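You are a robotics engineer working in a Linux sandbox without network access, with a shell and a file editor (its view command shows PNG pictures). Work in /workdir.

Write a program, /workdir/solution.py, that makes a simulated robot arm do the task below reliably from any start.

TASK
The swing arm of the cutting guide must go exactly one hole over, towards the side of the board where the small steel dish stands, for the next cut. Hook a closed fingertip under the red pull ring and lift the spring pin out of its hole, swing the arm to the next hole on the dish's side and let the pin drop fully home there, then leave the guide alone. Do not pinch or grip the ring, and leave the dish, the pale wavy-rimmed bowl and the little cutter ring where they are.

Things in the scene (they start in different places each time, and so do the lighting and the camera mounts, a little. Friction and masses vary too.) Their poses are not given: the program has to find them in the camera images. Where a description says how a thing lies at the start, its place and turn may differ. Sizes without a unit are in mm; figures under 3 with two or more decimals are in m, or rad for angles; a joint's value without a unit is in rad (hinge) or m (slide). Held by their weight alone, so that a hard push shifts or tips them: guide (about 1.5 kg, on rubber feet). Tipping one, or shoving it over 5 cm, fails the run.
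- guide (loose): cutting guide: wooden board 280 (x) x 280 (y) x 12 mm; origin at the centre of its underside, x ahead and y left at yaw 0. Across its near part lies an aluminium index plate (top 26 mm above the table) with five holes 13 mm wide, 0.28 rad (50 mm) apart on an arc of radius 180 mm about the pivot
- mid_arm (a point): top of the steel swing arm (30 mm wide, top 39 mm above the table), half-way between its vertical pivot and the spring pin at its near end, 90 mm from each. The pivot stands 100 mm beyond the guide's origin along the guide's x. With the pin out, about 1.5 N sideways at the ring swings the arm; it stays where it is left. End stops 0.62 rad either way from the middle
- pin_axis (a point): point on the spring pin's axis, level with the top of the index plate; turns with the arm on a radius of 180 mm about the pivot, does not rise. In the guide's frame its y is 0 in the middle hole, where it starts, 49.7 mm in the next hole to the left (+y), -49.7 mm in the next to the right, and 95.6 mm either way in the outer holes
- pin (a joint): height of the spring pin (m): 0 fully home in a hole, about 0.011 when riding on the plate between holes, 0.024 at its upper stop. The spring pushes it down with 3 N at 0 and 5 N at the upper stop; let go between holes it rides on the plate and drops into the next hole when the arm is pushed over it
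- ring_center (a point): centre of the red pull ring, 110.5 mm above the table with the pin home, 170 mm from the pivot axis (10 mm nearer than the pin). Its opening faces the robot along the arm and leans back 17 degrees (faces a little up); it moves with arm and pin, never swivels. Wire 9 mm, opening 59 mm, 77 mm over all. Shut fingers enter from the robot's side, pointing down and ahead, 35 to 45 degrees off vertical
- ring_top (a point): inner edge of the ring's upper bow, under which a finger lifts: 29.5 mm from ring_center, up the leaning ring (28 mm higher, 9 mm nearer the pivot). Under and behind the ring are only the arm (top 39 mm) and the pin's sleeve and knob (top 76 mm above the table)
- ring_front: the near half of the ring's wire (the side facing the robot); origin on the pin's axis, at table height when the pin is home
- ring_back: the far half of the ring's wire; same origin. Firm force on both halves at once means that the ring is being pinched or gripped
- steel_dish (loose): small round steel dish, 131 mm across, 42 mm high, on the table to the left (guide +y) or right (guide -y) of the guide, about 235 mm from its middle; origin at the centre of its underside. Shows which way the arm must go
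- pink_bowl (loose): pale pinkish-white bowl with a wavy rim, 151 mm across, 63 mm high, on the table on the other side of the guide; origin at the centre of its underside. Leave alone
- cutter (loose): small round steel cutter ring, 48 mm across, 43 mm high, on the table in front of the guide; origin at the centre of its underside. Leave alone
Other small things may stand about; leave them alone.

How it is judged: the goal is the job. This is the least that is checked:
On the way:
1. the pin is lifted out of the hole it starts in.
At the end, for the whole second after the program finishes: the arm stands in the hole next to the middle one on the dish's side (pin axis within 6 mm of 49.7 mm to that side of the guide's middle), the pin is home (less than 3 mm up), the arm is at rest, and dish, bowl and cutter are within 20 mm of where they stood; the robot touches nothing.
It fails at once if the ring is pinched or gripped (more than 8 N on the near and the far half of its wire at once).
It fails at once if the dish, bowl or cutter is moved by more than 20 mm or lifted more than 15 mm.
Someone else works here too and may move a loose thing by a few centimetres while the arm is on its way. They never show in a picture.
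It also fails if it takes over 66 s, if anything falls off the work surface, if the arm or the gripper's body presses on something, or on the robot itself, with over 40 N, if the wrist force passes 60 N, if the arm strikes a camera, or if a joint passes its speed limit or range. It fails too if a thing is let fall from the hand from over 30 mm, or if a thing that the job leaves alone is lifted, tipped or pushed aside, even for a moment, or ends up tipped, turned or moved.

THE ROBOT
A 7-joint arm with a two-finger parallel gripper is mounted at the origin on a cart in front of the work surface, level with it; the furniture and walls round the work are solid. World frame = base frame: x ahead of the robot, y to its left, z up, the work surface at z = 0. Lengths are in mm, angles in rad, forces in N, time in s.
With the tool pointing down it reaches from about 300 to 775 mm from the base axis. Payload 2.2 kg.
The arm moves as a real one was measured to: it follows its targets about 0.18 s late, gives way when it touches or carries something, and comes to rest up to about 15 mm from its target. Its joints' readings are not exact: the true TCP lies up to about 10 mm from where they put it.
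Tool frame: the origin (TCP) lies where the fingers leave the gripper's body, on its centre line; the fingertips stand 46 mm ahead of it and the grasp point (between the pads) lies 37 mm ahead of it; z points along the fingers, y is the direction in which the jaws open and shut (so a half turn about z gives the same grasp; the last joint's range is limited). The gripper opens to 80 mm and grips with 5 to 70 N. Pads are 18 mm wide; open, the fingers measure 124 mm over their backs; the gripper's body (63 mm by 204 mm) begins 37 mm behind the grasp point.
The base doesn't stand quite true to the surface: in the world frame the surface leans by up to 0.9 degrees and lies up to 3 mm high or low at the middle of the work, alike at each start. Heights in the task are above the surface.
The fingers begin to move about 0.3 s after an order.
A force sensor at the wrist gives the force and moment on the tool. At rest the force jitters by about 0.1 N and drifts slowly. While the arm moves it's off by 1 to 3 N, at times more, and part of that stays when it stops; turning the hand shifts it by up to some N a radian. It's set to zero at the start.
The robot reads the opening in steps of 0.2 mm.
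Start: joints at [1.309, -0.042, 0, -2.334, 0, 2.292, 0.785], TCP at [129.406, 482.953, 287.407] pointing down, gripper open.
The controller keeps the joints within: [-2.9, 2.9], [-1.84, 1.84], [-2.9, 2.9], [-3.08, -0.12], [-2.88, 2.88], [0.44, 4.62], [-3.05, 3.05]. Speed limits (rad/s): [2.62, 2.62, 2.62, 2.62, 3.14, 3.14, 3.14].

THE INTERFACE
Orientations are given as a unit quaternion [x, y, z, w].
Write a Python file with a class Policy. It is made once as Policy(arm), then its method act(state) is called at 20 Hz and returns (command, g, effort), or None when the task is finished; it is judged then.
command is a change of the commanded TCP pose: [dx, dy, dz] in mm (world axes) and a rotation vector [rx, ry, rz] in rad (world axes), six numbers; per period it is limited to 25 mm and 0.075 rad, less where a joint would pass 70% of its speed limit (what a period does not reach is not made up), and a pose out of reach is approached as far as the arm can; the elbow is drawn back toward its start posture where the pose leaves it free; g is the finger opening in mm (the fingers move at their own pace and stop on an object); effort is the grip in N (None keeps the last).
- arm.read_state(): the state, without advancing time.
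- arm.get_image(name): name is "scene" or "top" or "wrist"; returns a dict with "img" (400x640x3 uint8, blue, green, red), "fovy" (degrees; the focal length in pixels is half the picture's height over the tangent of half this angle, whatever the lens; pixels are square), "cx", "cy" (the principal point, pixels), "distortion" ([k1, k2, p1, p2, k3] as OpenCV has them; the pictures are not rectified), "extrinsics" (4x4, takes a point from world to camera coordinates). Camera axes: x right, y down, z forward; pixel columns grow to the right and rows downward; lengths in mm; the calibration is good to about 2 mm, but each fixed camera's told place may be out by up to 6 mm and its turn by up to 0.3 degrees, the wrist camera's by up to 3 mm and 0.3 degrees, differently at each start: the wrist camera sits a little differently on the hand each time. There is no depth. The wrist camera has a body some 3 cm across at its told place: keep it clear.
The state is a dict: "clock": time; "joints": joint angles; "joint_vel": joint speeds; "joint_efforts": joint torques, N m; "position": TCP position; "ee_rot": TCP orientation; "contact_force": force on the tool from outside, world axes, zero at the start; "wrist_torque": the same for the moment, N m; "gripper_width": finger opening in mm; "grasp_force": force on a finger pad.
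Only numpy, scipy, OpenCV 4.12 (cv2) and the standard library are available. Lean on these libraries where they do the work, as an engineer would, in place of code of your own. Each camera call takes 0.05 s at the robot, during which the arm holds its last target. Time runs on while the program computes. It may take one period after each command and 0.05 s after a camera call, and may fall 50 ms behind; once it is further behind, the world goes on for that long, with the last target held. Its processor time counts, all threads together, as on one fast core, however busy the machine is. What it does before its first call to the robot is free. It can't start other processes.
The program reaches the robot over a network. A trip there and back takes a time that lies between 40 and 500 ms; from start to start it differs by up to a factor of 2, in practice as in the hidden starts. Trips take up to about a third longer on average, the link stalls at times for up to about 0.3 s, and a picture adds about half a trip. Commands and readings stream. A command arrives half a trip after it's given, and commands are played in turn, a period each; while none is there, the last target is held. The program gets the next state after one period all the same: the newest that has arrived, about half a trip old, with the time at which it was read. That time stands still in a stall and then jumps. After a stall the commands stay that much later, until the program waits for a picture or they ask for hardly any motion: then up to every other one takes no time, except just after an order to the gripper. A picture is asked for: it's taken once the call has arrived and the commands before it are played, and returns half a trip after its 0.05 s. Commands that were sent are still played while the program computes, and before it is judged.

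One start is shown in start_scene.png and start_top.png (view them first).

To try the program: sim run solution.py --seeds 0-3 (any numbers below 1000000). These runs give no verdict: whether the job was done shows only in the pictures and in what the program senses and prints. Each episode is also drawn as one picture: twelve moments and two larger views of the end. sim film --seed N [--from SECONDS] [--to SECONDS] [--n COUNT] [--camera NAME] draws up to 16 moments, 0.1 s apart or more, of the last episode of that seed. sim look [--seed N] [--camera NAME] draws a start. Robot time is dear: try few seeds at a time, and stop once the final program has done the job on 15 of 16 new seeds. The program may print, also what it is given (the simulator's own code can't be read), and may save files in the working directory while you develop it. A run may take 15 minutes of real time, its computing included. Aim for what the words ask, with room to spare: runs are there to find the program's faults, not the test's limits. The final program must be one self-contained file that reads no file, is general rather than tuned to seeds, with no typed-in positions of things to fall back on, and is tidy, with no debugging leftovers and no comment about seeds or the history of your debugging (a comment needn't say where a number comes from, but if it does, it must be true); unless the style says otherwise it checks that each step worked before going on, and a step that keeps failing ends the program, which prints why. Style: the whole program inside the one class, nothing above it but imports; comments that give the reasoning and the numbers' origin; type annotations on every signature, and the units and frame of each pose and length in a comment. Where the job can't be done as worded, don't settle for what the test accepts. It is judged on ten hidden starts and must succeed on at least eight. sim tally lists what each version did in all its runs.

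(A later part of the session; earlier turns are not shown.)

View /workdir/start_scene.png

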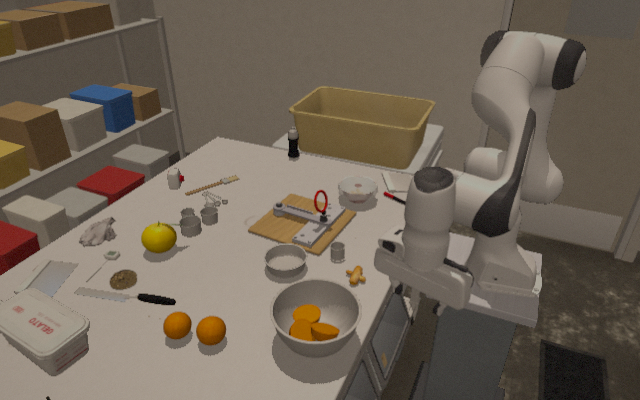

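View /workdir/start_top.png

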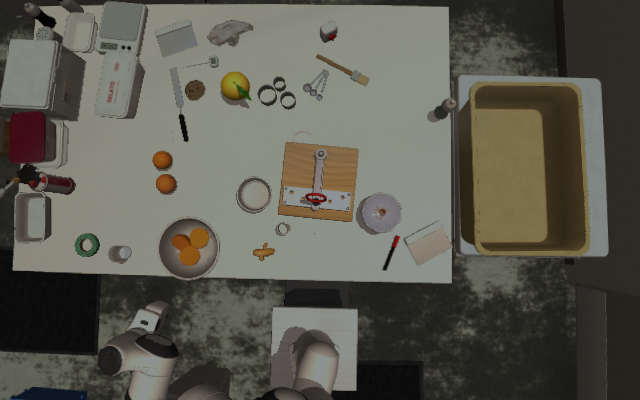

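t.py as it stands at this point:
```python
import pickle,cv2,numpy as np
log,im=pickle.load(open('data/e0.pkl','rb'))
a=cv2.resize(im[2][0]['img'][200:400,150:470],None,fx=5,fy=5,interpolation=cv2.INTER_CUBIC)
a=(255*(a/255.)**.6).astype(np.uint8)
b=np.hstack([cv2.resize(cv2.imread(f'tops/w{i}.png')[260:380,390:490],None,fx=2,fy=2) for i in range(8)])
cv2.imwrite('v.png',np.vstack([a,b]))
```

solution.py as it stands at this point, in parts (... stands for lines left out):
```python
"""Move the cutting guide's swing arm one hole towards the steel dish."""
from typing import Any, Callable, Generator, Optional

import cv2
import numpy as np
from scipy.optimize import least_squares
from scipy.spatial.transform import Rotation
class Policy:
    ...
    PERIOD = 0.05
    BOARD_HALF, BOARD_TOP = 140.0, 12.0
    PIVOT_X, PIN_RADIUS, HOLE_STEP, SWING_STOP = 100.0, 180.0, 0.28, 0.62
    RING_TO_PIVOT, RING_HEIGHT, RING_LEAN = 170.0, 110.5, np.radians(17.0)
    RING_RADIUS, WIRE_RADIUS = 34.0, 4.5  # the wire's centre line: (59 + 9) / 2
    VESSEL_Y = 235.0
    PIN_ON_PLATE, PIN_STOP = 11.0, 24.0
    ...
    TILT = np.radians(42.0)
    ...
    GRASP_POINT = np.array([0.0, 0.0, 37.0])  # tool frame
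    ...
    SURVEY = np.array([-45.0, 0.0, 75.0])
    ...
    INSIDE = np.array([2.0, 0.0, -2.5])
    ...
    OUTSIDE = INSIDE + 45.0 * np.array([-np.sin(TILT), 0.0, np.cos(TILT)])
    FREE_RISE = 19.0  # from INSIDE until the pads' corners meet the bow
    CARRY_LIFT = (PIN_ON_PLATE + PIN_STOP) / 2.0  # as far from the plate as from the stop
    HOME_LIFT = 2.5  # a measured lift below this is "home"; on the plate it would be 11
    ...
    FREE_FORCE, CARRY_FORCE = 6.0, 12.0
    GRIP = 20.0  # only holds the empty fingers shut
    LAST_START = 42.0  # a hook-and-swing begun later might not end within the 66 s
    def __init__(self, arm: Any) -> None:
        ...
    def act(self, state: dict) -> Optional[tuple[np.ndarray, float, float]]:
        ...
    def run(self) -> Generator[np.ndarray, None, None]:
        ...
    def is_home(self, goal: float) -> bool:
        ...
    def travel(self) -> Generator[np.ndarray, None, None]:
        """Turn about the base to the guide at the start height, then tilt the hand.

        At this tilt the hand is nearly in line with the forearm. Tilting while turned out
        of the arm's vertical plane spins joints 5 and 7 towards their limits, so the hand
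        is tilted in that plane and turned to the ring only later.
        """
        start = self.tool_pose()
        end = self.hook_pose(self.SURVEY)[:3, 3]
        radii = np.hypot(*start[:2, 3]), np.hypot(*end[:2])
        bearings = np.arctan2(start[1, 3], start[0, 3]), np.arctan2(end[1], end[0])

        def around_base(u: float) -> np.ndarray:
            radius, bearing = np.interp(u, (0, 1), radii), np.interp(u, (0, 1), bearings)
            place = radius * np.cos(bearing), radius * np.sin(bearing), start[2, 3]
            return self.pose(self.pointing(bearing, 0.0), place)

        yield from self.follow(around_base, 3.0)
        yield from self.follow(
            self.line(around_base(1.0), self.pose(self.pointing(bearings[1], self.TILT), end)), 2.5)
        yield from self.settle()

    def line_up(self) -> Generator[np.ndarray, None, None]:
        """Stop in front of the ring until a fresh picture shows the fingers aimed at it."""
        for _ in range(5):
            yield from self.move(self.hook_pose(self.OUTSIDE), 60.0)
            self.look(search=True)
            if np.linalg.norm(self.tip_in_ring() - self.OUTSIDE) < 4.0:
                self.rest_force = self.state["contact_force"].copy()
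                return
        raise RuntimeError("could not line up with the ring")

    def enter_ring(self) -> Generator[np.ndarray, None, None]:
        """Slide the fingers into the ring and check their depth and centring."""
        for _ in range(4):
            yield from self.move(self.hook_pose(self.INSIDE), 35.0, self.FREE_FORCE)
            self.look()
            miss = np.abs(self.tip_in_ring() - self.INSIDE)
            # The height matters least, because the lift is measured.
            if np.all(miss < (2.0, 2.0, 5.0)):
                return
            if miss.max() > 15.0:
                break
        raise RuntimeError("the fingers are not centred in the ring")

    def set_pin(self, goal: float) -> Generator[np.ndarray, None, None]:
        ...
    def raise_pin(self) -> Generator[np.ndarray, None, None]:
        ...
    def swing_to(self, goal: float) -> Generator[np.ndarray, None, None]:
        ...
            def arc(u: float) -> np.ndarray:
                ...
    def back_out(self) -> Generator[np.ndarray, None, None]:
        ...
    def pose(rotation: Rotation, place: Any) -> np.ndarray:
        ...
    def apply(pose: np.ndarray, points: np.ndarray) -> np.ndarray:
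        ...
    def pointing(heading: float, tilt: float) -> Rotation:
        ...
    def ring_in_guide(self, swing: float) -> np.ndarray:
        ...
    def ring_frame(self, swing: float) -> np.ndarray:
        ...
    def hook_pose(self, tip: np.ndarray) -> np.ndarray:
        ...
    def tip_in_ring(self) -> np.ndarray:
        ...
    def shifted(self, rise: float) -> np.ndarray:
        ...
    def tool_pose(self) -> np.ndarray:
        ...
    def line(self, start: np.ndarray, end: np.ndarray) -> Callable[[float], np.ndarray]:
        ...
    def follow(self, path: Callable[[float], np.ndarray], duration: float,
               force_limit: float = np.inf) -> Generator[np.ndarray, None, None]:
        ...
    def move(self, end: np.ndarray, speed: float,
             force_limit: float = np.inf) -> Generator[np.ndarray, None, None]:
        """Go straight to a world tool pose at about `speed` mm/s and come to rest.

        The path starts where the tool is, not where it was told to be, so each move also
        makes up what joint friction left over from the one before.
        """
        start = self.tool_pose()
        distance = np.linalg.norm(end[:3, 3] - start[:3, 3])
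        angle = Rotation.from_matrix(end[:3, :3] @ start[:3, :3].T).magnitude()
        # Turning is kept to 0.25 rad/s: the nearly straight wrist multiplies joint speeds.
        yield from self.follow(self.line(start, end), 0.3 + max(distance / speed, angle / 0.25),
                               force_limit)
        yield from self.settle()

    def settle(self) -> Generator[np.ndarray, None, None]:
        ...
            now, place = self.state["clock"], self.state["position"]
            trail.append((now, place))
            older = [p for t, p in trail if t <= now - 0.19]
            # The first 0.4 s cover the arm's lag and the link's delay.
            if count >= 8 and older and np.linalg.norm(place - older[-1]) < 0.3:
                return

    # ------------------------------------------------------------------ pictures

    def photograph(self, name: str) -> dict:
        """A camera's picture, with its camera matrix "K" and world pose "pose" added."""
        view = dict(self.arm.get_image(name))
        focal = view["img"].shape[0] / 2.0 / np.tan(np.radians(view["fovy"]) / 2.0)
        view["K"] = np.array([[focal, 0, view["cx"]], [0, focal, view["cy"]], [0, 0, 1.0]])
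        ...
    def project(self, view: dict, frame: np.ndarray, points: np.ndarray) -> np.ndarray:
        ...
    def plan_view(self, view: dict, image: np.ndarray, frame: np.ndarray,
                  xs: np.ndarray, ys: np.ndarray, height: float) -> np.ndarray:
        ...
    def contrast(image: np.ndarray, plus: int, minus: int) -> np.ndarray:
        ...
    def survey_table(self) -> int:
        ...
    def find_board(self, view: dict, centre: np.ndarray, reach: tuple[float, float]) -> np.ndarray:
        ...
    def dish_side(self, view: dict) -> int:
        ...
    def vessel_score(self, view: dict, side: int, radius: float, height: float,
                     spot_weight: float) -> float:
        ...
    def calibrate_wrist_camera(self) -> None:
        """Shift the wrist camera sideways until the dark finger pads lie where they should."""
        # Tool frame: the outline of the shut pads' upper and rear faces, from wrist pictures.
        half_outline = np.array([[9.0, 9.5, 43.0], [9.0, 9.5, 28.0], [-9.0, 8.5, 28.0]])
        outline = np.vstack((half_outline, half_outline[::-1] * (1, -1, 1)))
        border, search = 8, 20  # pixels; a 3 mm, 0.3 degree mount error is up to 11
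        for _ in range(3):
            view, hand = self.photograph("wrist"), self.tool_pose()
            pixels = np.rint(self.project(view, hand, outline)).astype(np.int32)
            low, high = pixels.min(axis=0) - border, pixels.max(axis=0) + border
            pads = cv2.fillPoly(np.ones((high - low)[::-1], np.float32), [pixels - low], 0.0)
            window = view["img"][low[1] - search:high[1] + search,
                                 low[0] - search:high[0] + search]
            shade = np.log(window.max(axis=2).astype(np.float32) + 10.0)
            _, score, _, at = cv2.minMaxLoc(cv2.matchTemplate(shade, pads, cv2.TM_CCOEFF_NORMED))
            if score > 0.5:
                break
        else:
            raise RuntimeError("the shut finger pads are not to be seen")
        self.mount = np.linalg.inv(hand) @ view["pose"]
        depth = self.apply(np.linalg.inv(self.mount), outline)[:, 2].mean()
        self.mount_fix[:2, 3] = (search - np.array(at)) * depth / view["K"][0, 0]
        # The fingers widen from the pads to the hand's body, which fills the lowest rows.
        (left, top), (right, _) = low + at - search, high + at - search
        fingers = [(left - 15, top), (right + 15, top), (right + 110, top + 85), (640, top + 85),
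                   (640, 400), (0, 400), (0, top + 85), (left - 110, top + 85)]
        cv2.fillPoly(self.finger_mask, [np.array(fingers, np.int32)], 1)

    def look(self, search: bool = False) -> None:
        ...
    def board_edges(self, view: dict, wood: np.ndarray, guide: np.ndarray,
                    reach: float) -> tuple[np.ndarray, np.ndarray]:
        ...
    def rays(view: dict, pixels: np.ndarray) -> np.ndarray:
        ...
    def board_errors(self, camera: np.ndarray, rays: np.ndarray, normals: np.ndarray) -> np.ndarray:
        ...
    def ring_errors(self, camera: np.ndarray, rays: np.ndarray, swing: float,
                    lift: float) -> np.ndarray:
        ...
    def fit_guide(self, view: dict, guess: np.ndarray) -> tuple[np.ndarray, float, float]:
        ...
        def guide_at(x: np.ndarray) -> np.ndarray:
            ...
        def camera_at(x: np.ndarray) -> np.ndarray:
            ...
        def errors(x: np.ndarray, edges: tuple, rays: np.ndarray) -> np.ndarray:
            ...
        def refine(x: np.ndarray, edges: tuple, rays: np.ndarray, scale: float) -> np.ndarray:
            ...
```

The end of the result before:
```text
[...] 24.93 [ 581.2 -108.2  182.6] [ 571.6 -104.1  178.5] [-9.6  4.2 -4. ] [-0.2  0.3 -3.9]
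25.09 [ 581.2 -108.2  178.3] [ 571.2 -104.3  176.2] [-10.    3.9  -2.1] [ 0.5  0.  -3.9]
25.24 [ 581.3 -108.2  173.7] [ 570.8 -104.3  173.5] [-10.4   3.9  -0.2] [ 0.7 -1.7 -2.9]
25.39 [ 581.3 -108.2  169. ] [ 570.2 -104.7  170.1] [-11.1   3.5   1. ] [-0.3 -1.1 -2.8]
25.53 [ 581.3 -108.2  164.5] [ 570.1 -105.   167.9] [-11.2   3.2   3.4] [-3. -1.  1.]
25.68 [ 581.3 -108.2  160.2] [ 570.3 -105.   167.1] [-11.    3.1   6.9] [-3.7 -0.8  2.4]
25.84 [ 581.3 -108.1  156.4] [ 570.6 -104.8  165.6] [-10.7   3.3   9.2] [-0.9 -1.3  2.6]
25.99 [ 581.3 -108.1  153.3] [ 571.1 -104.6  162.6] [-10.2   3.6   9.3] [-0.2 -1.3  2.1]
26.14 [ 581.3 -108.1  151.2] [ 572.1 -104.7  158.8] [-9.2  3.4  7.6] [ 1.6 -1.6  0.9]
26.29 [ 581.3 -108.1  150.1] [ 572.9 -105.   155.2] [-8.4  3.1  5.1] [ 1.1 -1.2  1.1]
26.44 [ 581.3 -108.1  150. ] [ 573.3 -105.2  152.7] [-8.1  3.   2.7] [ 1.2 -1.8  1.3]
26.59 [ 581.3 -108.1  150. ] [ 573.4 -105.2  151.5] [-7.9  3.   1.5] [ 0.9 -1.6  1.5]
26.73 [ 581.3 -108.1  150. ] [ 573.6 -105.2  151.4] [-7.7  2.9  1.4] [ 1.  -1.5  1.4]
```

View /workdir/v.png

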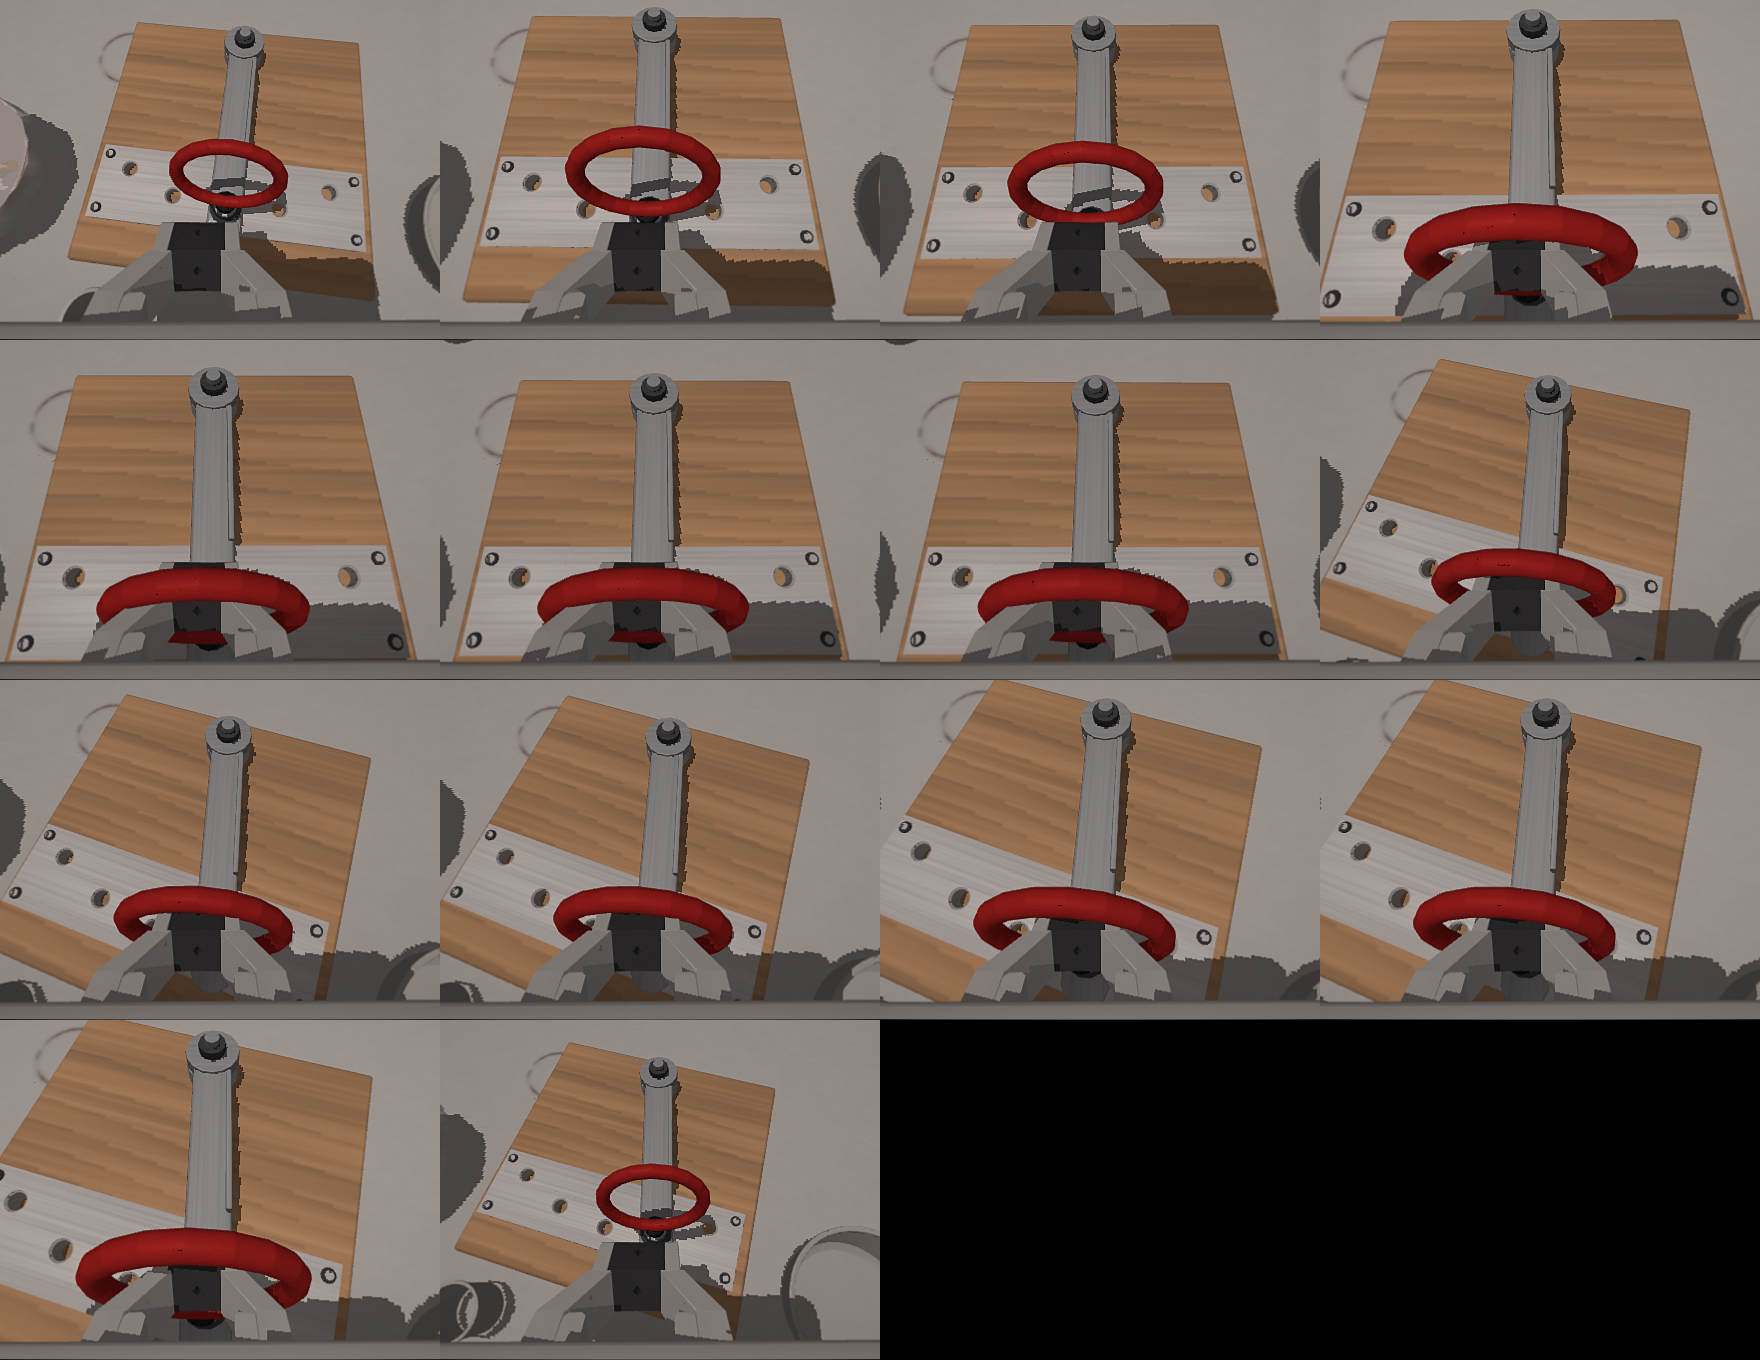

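```bash
cd /workdir; cat > t.py <<'E'
import pickle,cv2,numpy as np,time
from solution import *
np.set_printoptions(precision=2,suppress=True,linewidth=170)
log,views=pickle.load(open('data/r0.pkl','rb'))
class A:
    def read_state(s): return log[0][0]
p=Policy(A());it=iter(views)
def ph(n):
    n,v,s=next(it);p.state=s;return dict(v)
p.photograph=ph
p.survey_table();p.calibrate_wrist_camera();o=[]
for n,v,s in views[2:]:
    p.look(True);v=dict(v);v['pose']=v['pose']@p.mount_fix
    im=p.plan_view(v,v['img'],p.guide,np.arange(160,20,-.5),np.arange(220,120,-.5),0.)
    g=im[...,1].astype(float);g=cv2.GaussianBlur(g,(0,0),1.5)
    # darkest stain point along rows
    pts=[(j,i) for i in range(280) for j in [np.argmin(g[i,:130])] if g[i,j]<np.median(g[i,:130])-12 and g[i,j]>60 and j<125]
    P=np.array(pts,float)
    r=least_squares(lambda c:np.hypot(*(P-c).T)-82,[150,130],loss='cauchy').x
    print(round(s['clock'],1),r/2,len(P));o.append(im)
cv2.imwrite('v.png',np.vstack([np.hstack(o[:7]),np.hstack(o[7:14])]))
E
python3 t.py
```

View /workdir/v.png

```text
6.1 [82.61 65.92] 99
8.1 [82.43 65.57] 100
9.4 [82.5  65.74] 98
12.2 [82.32 65.72] 99
14.4 [82.4  65.78] 96
15.8 [82.38 65.85] 98
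16.9 [82.51 66.08] 96
20.1 [82.33 66.25] 99
21.5 [82.21 65.99] 98
24.0 [82.58 68.14] 98
26.8 [82.53 68.25] 100
26.8 [82.54 68.13] 97
28.9 [82.42 67.96] 98
33.6 [82.86 68.09] 97
```

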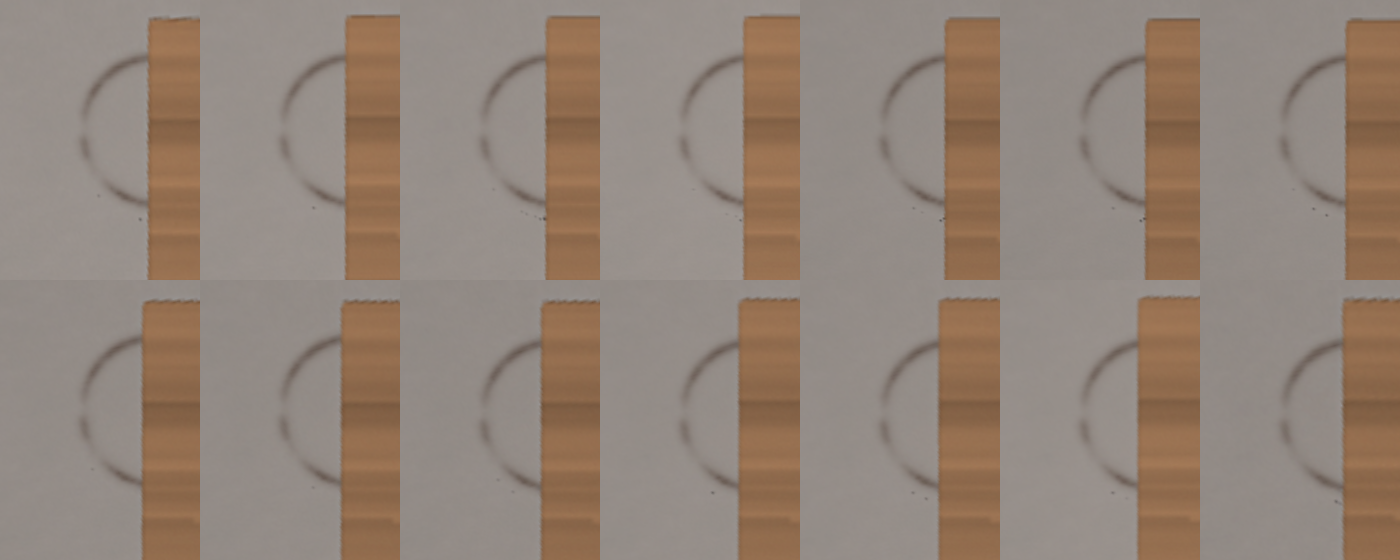

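```bash
cd /workdir; cat > edit.py <<'E'
s=open('solution.py').read()
a=s.index('"""Move the cutting');b=s.index('    # ------------------------------------------------------------------ pictures')
head='''from collections import deque
from typing import Any, Callable, Generator, Optional

import cv2
import numpy as np
from scipy.optimize import least_squares
from scipy.spatial.transform import Rotation


class Policy:
    """Move the cutting guide's swing arm one hole towards the steel dish.

    The shut fingers hook under the ring, lift the pin, swing it one hole, let it down and
    back out. The top camera finds the guide roughly and tells the dish from the bowl. From
    then on the wrist camera measures the guide, the swing and the lift after each move, and
    the next move is planned from that picture, so the joint readings' errors drop out.

    Lengths are in mm, angles in rad, forces in N, times in s. Poses are 4x4 matrices.
    Frames:
      world  the robot's base frame.
      hand   the tool frame moved to the grasp point between the pads, here called the tip:
             z along the fingers, x towards the wrist camera.
      guide  origin under the board's centre, x from the index plate to the pivot, z up.
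      ring   origin at the ring's centre with the pin home, x along the swing arm to the
             pivot, z up. It turns with the arm and does not rise with the pin.
    "swing" is the arm's angle from the middle hole, positive with the pin at guide +y.
    "lift" is the pin's height above home.
    """

    # From the task's description; places are in the guide frame.
    PERIOD, TIME_LIMIT = 0.05, 66.0
    TCP_TO_TIP = 37.0
    BOARD_HALF, BOARD_TOP = 140.0, 12.0
    PIVOT_X, PIN_RADIUS, HOLE_STEP, SWING_STOP = 100.0, 180.0, 0.28, 0.62
    RING_TO_PIVOT, RING_HEIGHT, RING_LEAN = 170.0, 110.5, np.radians(17.0)
    RING_RADIUS, WIRE_RADIUS = 34.0, 4.5  # to the wire's centre line: (59 + 9) / 2
    VESSEL_Y = 235.0
    PIN_ON_PLATE, PIN_STOP = 11.0, 24.0

    # The fingers' angle off vertical, within the 35 to 45 degrees asked for. The flatter
    # they lie, the less the ring tends to slide off; the steeper, the higher the wrist.
    TILT = np.radians(42.0)
    # Places of the tip in the ring frame.
    # For the first and last look: the fingers clear the ring even if the guide was moved.
    SURVEY = np.array([-45.0, 0.0, 75.0])
    # In the ring, touching nothing. Rising from here, the bow lands just behind the pads,
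    # about 20 mm from the fingers' ends and as far from the gripper's body.
    INSIDE = np.array([5.0, 0.0, -1.0])
    # Back along the fingers from there, their ends some 20 mm short of the ring.
    OUTSIDE = INSIDE + 48.0 * np.array([-np.sin(TILT), 0.0, np.cos(TILT)])
    TOUCH_HEIGHT = 13.0  # tip height at which the fingers meet the bow, measured in trials
    CARRY_LIFT = (PIN_ON_PLATE + PIN_STOP) / 2.0  # as far from the plate as from the stop
    HOME_LIFT = 4.0  # in trials a pin at home read up to 2; on the plate it is 11 higher

    # Forces that stop a move: the sensor's 3 N error in motion and a margin; when carrying,
    # the 5 N spring and the push on the sloping fingers on top of that.
    FREE_FORCE, CARRY_FORCE = 6.0, 12.0
    # Push towards the pivot when carrying. In trials the ring slid down the fingers below
    # about 1.7 N, and the guide, lightened by the lift, crept on the table from about 3.4 N.
    PUSH_ENOUGH, PUSH_TOO_MUCH = 2.5, 3.5
    GRIP = 20.0  # only holds the empty fingers shut

    # Path feedback. Joint friction and the spring leave the soft arm up to 20 mm off its
    # target, more than the pin's travel allows.
    GAIN = np.array([0.25, 0.25, 0.25, 0.1, 0.1, 0.1])  # share of the error, per period
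    LAG_PERIODS = 7  # the arm's 0.18 s and a trip over the network

    def __init__(self, arm: Any) -> None:
        self.arm = arm
        self.state = arm.read_state()
        self.steps = self.run()
        self.mount = np.eye(4)  # wrist camera in the hand frame, as told
        self.mount_fix = np.eye(4)  # true wrist camera in the told camera's frame
        self.finger_mask = np.zeros((400, 640), np.uint8)  # wrist pixels the hand may hide
        self.rest_force = np.zeros(3)  # world frame, read with the hand free
        # The latest measurement.
        self.guide = np.eye(4)  # guide in the world frame
        self.hand = np.eye(4)  # hand in the world frame
        self.swing = 0.0
        self.lift = 0.0

    def act(self, state: dict) -> Optional[tuple[np.ndarray, float, float]]:
        """One period: the next change of TCP pose (world; mm, rad), with the fingers shut."""
        self.state = state
        try:
            if state["clock"] > self.TIME_LIMIT - 2.0:
                raise RuntimeError("out of time")
            step = next(self.steps)
        except StopIteration:
            return None
        except RuntimeError as reason:
            print(f"Gave up: {reason}")
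            return None
        # Steps turn about the tip, commands about the TCP.
        lever = self.TCP_TO_TIP * self.hand_now()[:3, 2]
        return np.r_[step[:3] - np.cross(step[3:], lever), step[3:]], 0.0, self.GRIP

    # ------------------------------------------------------------------ the job

    def run(self) -> Generator[np.ndarray, None, None]:
        """The whole job, as a stream of hand steps (world; mm, rad)."""
        goal = self.survey_table() * self.HOLE_STEP
        yield from self.travel()
        self.calibrate_wrist_camera()
        self.look(search=True)
        for _ in range(3):
            try:
                yield from self.line_up()
                yield from self.enter_ring()
                yield from self.set_pin(goal)
            except RuntimeError as reason:
                print(f"Backing out: {reason}")
            yield from self.back_out()
            self.look(search=True)
            if self.is_home(goal):
                print(f"Done: the pin is home at guide y = "
                      f"{self.PIN_RADIUS * np.sin(self.swing):.1f} mm")
                return
        raise RuntimeError("the pin is not in the next hole after three tries")

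    def travel(self) -> Generator[np.ndarray, None, None]:
        """Turn about the base to the guide at the start height, then tilt the hand.

        At this tilt the hand is nearly in line with the forearm. Tilting while turned out
        of the arm's vertical plane spins joints 5 and 7 towards their limits, so the hand
        is tilted in that plane and turned to the ring only later.
        """
        start, end = self.hand_now()[:3, 3], self.facing_ring(self.SURVEY)[:3, 3]  # world
        radii = np.hypot(*start[:2]), np.hypot(*end[:2])
        bearings = np.arctan2(start[1], start[0]), np.arctan2(end[1], end[0])

        def around_base(u: float) -> np.ndarray:
            radius, bearing = np.interp(u, (0, 1), radii), np.interp(u, (0, 1), bearings)
            place = radius * np.cos(bearing), radius * np.sin(bearing), start[2]
            return self.pose(self.pointing(bearing, 0.0), place)

        tilting = self.line(around_base(1.0), self.pose(self.pointing(bearings[1], self.TILT), end))
        for path, duration in ((around_base, 3.0), (tilting, 2.5)):
            poses = self.eased(path, duration)
            yield from map(self.difference, poses[1:], poses)
        for _ in range(2 * self.LAG_PERIODS):
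            yield np.zeros(6)

    def line_up(self) -> Generator[np.ndarray, None, None]:
        """Stop in front of the ring until a fresh picture shows the fingers aimed at it."""
        self.rest_force = self.state["contact_force"].copy()
        for _ in range(5):
            yield from self.move(self.facing_ring(self.OUTSIDE), 50.0, self.FREE_FORCE)
            self.look(search=True)
            if np.linalg.norm(self.tip() - self.OUTSIDE) < 3.0:
                self.rest_force = self.state["contact_force"].copy()
                return
        raise RuntimeError("could not line up with the ring")

    def enter_ring(self) -> Generator[np.ndarray, None, None]:
        """Slide the fingers into the ring and check their depth and centring."""
        for _ in range(4):
            yield from self.move(self.facing_ring(self.INSIDE), 30.0, self.FREE_FORCE)
            self.look()
            if not self.is_in_ring():
                break
            # The height matters least, because the lift is measured.
            if np.all(np.abs(self.tip() - self.INSIDE) < (2.0, 2.0, 4.0)):
                return
        raise RuntimeError("the fingers are not centred in the ring")

    def set_pin(self, goal: float) -> Generator[np.ndarray, None, None]:
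        """Carry the pin over the hole at swing `goal` and let it down.

        If it lands on the plate, try a little to either side (mm along the pin's arc).
        """
        for aside in (0.0, 1.5, -1.5):
            yield from self.raise_pin()
            yield from self.swing_to(goal + aside / self.PIN_RADIUS)
            yield from self.set_down()
            if self.is_home(goal):
                return
        raise RuntimeError("the pin does not drop into the hole")

    def raise_pin(self) -> Generator[np.ndarray, None, None]:
        """Rise until the pin is seen well clear of both the plate and its upper stop."""
        rise = self.TOUCH_HEIGHT + self.CARRY_LIFT - self.tip()[2]
        for _ in range(4):
            yield from self.carry(0.0, rise)
            if abs(self.lift - self.CARRY_LIFT) < 3.5:
                return
            rise = min(self.CARRY_LIFT - self.lift, 10.0)
        raise RuntimeError("the pin does not come to carrying height")

    def swing_to(self, goal: float) -> Generator[np.ndarray, None, None]:
        """Turn the hand about the guide's pivot until the pin is seen at swing `goal`."""
        for _ in range(5):
            yield from self.carry(goal - self.swing, self.CARRY_LIFT - self.lift)
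            if abs(self.swing - goal) * self.PIN_RADIUS < 1.0:
                return
        raise RuntimeError("the arm does not come to rest over the hole")

    def set_down(self) -> Generator[np.ndarray, None, None]:
        """Sink straight down until the fingers are free in the ring, and look."""
        yield from self.carry(0.0, self.INSIDE[2] - self.tip()[2])

    def carry(self, turn: float, rise: float) -> Generator[np.ndarray, None, None]:
        """With the fingers in the ring, add `turn` to the swing and rise `rise` mm; then look."""
        held = np.linalg.inv(self.ring_frame(self.swing)) @ self.hand  # hand in the ring frame

        def arc(u: float) -> np.ndarray:
            return (self.ring_frame(self.swing + u * turn)
                    @ self.pose(Rotation.identity(), (0.0, 0.0, u * rise)) @ held)

        # At about 15 mm/s the feedback keeps up with the joints' friction.
        duration = 0.4 + np.hypot(turn * self.PIN_RADIUS, rise) / 15.0
        yield from self.follow(arc, duration, self.CARRY_FORCE, hooked=True)
        self.look()
        if not self.is_in_ring():
            raise RuntimeError("the ring has slipped off the fingers")

    def back_out(self) -> Generator[np.ndarray, None, None]:
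        """Set the ring down if it still hangs on the fingers, draw them out and rise clear."""
        self.look(search=True)
        if self.is_in_ring() and self.tip()[2] > self.INSIDE[2] + 5.0:
            yield from self.move(self.facing_ring(np.r_[self.tip()[:2], self.INSIDE[2]]), 20.0)
        away = self.hand_now()
        away[:3, 3] -= 50.0 * away[:3, 2]
        yield from self.move(away, 45.0)
        yield from self.move(self.facing_ring(self.SURVEY), 60.0)

    def is_in_ring(self) -> bool:
        """Whether the top of the bow was last seen above the fingers and behind their ends."""
        top = self.RING_RADIUS * np.array([np.sin(self.RING_LEAN), 0.0, np.cos(self.RING_LEAN)])
        x, y, z = self.apply(np.linalg.inv(self.hand) @ self.ring_frame(self.swing),
                             top + (0.0, 0.0, self.lift))  # hand frame
        return x > 9.0 and abs(y) < 15.0 and z < 9.0  # the pads reach 9 mm from the tip

    def is_home(self, goal: float) -> bool:
        """Whether the pin was last seen down in the hole at swing `goal`."""
        return self.lift < self.HOME_LIFT and abs(self.swing - goal) * self.PIN_RADIUS < 4.0

    # ------------------------------------------------------------------ geometry

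    @staticmethod
    def pose(rotation: Rotation, place: Any) -> np.ndarray:
        """The 4x4 pose with this rotation and place (mm)."""
        matrix = np.eye(4)
        matrix[:3, :3], matrix[:3, 3] = rotation.as_matrix(), place
        return matrix

    @staticmethod
    def apply(pose: np.ndarray, points: np.ndarray) -> np.ndarray:
        """Points (..., 3; mm) taken from the pose's own frame into its parent frame."""
        return points @ pose[:3, :3].T + pose[:3, 3]

    @staticmethod
    def difference(end: np.ndarray, start: np.ndarray) -> np.ndarray:
        """The step between two world poses: shift (mm) and rotation vector, in world axes."""
        turn = Rotation.from_matrix(end[:3, :3] @ start[:3, :3].T)
        return np.r_[end[:3, 3] - start[:3, 3], turn.as_rotvec()]

    @staticmethod
    def pointing(heading: float, tilt: float) -> Rotation:
        """Hand rotation with the fingers `tilt` off vertical towards `heading`, jaws level."""
        return Rotation.from_euler("ZYX", (heading, -tilt, np.pi))

    def ring_in_guide(self, swing: float) -> np.ndarray:
        """The ring frame in the guide frame."""
        return self.pose(Rotation.from_euler("z", -swing),
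                         (self.PIVOT_X - self.RING_TO_PIVOT * np.cos(swing),
                          self.RING_TO_PIVOT * np.sin(swing), self.RING_HEIGHT))

    def ring_frame(self, swing: float) -> np.ndarray:
        """The ring frame in the world frame."""
        return self.guide @ self.ring_in_guide(swing)

    def facing_ring(self, tip: np.ndarray) -> np.ndarray:
        """World pose of the hand when it faces the ring from `tip` (ring frame; mm)."""
        return self.ring_frame(self.swing) @ self.pose(self.pointing(0.0, self.TILT), tip)

    def tip(self) -> np.ndarray:
        """The tip in the ring frame (mm), as last seen."""
        return self.apply(np.linalg.inv(self.ring_frame(self.swing)), self.hand[:3, 3])

    def hand_now(self) -> np.ndarray:
        """The hand in the world frame, by the newest joint readings."""
        rotation = Rotation.from_quat(self.state["ee_rot"])
        return self.pose(rotation, self.state["position"] + rotation.apply((0, 0, self.TCP_TO_TIP)))

    # ------------------------------------------------------------------ motion

    def line(self, start: np.ndarray, end: np.ndarray) -> Callable[[float], np.ndarray]:
        """The straight path between two world poses, for u from 0 to 1."""
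        first, step = Rotation.from_matrix(start[:3, :3]), self.difference(end, start)
        return lambda u: self.pose(Rotation.from_rotvec(u * step[3:]) * first,
                                   start[:3, 3] + u * step[:3])

    def eased(self, path: Callable[[float], np.ndarray], duration: float) -> list[np.ndarray]:
        """A path's poses, one per period, starting and stopping gently."""
        times = np.linspace(0.0, 1.0, int(np.ceil(duration / self.PERIOD)) + 1)
        return [path(t * t * (3.0 - 2.0 * t)) for t in times]

    def move(self, end: np.ndarray, speed: float,
             force_limit: float = np.inf) -> Generator[np.ndarray, None, None]:
        """Take the hand straight to a world pose at about `speed` mm/s."""
        start = self.hand_now()
        distance, angle = np.linalg.norm(self.difference(end, start).reshape(2, 3), axis=1)
        # Turning is kept to 0.25 rad/s: the nearly straight wrist multiplies joint speeds.
        duration = 0.3 + max(distance / speed, angle / 0.25)
        yield from self.follow(self.line(start, end), duration, force_limit)

    def follow(self, path: Callable[[float], np.ndarray], duration: float, force_limit: float,
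               hooked: bool = False) -> Generator[np.ndarray, None, None]:
        """Keep the hand on a world path, then give it up to 1.5 s to close in on the end.

        Steps too recent to show in the readings are counted as made, so that the delay
        does not make the feedback overshoot. The caller's next picture judges the result.
        """
        poses = self.eased(path, duration)
        arrival = len(poses) + self.LAG_PERIODS
        poses += [poses[-1]] * 30
        recent = deque([np.zeros(6)] * self.LAG_PERIODS)
        clock = -np.inf
        for count, (before, after) in enumerate(zip(poses, poses[1:])):
            force = self.state["contact_force"] - self.rest_force
            if np.linalg.norm(force) > force_limit:
                raise RuntimeError(f"unexpected force of {np.linalg.norm(force):.1f} N")
            if self.state["clock"] > clock:  # in a stall the readings take in no more steps
                clock = self.state["clock"]
                while len(recent) > self.LAG_PERIODS:
                    recent.popleft()
            error = self.difference(before, self.hand_now())
            correction = self.GAIN * (error - sum(recent))
            if hooked:
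                # Along the swing arm the ring cannot give way, so there the force rules.
                inward = np.cross(self.guide[:3, 2], before[:3, 1])
                push, advance = -force @ inward, correction[:3] @ inward
                if push > self.PUSH_ENOUGH:
                    ease_off = 0.1 * max(push - self.PUSH_TOO_MUCH, 0.0)  # mm per period
                    correction[:3] -= (max(advance, 0.0) + ease_off) * inward
                error[:3] -= (error[:3] @ inward) * inward
            # Across the fingers is the direction that puts the pin over its hole.
            across = abs(error[:3] @ before[:3, 1])
            if count >= arrival and np.linalg.norm(error[:3]) < 1.5 and across < 0.6:
                return
            recent.append(self.difference(after, before) + correction)
            yield recent[-1]

'''
s=head+s[b:]
s=s.replace('''        # Tool frame: the outline of the shut pads' upper and rear faces, from wrist pictures.
        half_outline = np.array([[9.0, 9.5, 43.0], [9.0, 9.5, 28.0], [-9.0, 8.5, 28.0]])''','''        # Hand frame: the outline of the shut pads' upper and rear faces, from wrist pictures.
        half_outline = np.array([[9.0, 9.5, 6.0], [9.0, 9.5, -9.0], [-9.0, 8.5, -9.0]])''').replace('self.tool_pose()','self.hand_now()')
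open('solution.py','w').write(s)
w=open('wrap.txt').read().replace('tip_in_ring','tip').replace("sys._getframe(1).f_code.co_name","sys._getframe(1).f_code.co_name if sys._getframe(1).f_code.co_name!='carry' else sys._getframe(2).f_code.co_name")
open('wrap.txt','w').write(w)
E
python3 edit.py; cat solution.py wrap.txt > dev.py; sim run dev.py --seeds 0,19 || sim run dev.py --seeds 0-1
```

```text
seed 0: ran (31.87 s, 0.05 s of it while the program computed)
  peaks (forces smoothed over 0.04 s; joint_speed as a share of its limit): {'wrist_N': 6.5, 'joint_speed': 0.42}
  printed:
    side -1 [667. -62.]
    fix [-2.1 -2.5]
      6.3 run        n1 y  -0.4 h   1.0 tip [-45.3   2.8  73.9] F [ 0.9 -2.   1.1] g [667.3 -63.5   4.3] [ -0.8  -0.3 -10.1]
      8.7 line_up    n1 y  -0.6 h   1.9 tip [-26.9   0.1  35.5] F [ 0.2 -0.4  0. ] g [666.9 -63.1   4.6] [ -0.9  -0.3 -10.1]
     11.2 enter_ring n1 y  -0.8 h   1.7 tip [ 5.8  0.9 -0.6] F [-0.1  0.5 -0. ] g [666.1 -63.2   4.9] [ -1.   -0.3 -10.1]
     14.5 raise_pin  n1 y   0.0 h  16.7 tip [ 5.2  0.8 29.6] F [-1.  -0.7 -5.2] g [666.6 -63.7   4.8] [ -0.9  -0.4 -10. ]
     18.9 swing_to   n1 y -44.8 h  14.7 tip [ 2.2 -0.6 32.6] F [-3.4  2.2 -5.1] g [667.4 -65.6   2.9] [-0.9 -0.3 -9.6]
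     20.2 swing_to   n1 y -49.0 h  17.1 tip [ 2.1 -0.6 35.2] F [-3.4  1.9 -5.2] g [667.3 -65.8   2.6] [-1.  -0.3 -9.6]
     24.7 set_down   n1 y -50.6 h   1.7 tip [ 4.4 -0.3 -1.5] F [-0.1  0.7  0.3] g [667.  -65.1   2.5] [-1.1 -0.3 -9.7]
     24.7 back_out   n1 y -50.4 h   1.7 tip [ 3.8 -0.  -2. ] F [-0.1  0.7  0.3] g [667.1 -65.2   2.5] [-1.1 -0.3 -9.6]
     30.1 run        n1 y -50.4 h  -0.3 tip [-52.2   2.4  72.5] F [-0.1  0.7  0.7] g [667.6 -64.6   3.1] [-1.   0.  -9.7]
    Done: the pin is home at guide y = -50.4 mm
    qmin [-1.  -0.  -0.4 -2.6 -0.6  2.3  0.6] qmax [ 1.3  0.6  0.7 -2.2  0.2  3.6  0.8]
    saved 1
seed 19: ran (63.12 s, 0.07 s of it while the program computed)
  peaks (forces smoothed over 0.04 s; joint_speed as a share of its limit): {'wrist_N': 6.48, 'joint_speed': 0.45}
  printed:
    side 1 [603. 146.]
    fix [ 1.1 -1.4]
      6.3 run        n1 y   0.2 h   0.9 tip [-46.3   5.1  76.2] F [-0.1 -0.5  0.1] g [604.1 137.9   4.2] [-0.4 -0.7 -9.4]
     10.1 line_up    n1 y  -0.4 h   0.1 tip [-27.   -0.7  34.4] F [0.1 0.3 0.4] g [603.9 137.6   5.2] [-0.7 -0.5 -9.5]
     12.5 enter_ring n1 y  -1.1 h   0.1 tip [ 6.2 -0.9 -0. ] F [ 0.5 -0.4 -0.4] g [602.7 138.4   5.2] [-0.8 -0.5 -9.4]
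     16.3 raise_pin  n1 y  -0.8 h  15.9 tip [ 5.4 -0.2 30.4] F [-0.5  1.5 -5.9] g [603.3 137.9   5.2] [-0.7 -0.6 -9.4]
     20.9 swing_to   n2 y   2.0 h   5.9 tip [-3.   3.7 30.2] F [-2.  -3.7 -3.9] g [622.6 168.5   5.8] [ -0.6  -0.4 -14.4]
     25.4 swing_to   n1 y   1.9 h   1.1 tip [-1.8 28.3 40.6] F [-0.1  0.  -0.5] g [632.3 184.    5.8] [ -0.6  -0.3 -17.2]
    Backing out: the ring has slipped off the fingers
     25.4 back_out   n1 y   2.1 h   0.8 tip [-2.3 28.5 40.7] F [-0.1  0.  -0.5] g [632.3 184.    5.9] [ -0.5  -0.3 -17.1]
     30.4 run        n1 y   1.9 h   0.9 tip [-44.4   0.3  78.5] F [-0.3 -0.2 -0.8] g [631.5 183.3   2.8] [ -0.6  -0.1 -17.3]
     32.7 line_up    n1 y   1.1 h  -0.8 tip [-27.1   0.9  35.3] F [ 0.1 -0.2  0.3] g [630.8 183.3   3.1] [ -0.6   0.  -17.3]
     36.3 enter_ring n1 y   1.9 h   1.9 tip [ 9.6  2.3 -2.1] F [ 0.4 -0.   0. ] g [629.6 183.8   4. ] [ -0.7  -0.1 -17.2]
     37.4 enter_ring n1 y   1.2 h  -0.1 tip [ 5.1  0.3 -1.5] F [ 0.6  0.4 -0.1] g [629.9 184.4   4.2] [ -0.7  -0.1 -17.2]
     40.6 raise_pin  n1 y   1.6 h   9.1 tip [ 2.4  0.1 29. ] F [-1.6  1.5 -5.1] g [631.3 184.5   4.7] [ -0.6  -0.3 -17.2]
     42.2 raise_pin  n1 y   1.7 h  16.7 tip [ 2.3  0.  36.7] F [-1.   2.  -5.5] g [631.7 184.4   4.7] [ -0.5  -0.4 -17.2]
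     47.5 swing_to   n1 y  51.6 h   9.0 tip [-1.  -0.6 36.2] F [-2.   1.6 -5. ] g [634.8 182.7   5.8] [ -0.4  -0.3 -17.2]
     49.9 swing_to   n1 y  51.1 h  17.3 tip [-1.5 -1.2 45.2] F [-0.3  2.5 -5.6] g [634.6 182.1   5.2] [ -0.4  -0.3 -17.3]
     51.0 swing_to   n1 y  49.7 h  17.4 tip [-1.6 -1.4 45.2] F [-0.4  2.3 -5.9] g [634.6 182.1   5. ] [ -0.4  -0.3 -17.3]
     56.1 set_down   n1 y  48.2 h   0.2 tip [ 0.4  1.2 -3.2] F [0.3 0.2 0.1] g [634.1 182.7   4.7] [ -0.5  -0.3 -17.3]
     56.1 back_out   n1 y  48.3 h  -0.0 tip [ 0.3  1.6 -2.6] F [0.3 0.2 0.1] g [634.1 182.7   4.8] [ -0.5  -0.2 -17.3]
     61.5 run        n1 y  48.0 h   0.8 tip [-46.6  -1.   74.5] F [0.5 0.3 0. ] g [635.5 182.4   4.2] [ -0.5  -0.1 -17.5]
    Done: the pin is home at guide y = 48.0 mm
    qmin [ 0.3 -0.  -1.2 -2.7 -1.2  2.3  0.6] qmax [ 1.6  0.9  0.1 -2.1  0.9  3.6  2.9]
    saved 2
seed 0 drawn, picture: /workdir/pics/film_6_0.png
seed 19 drawn, picture: /workdir/pics/film_6_19.png
2 run
```

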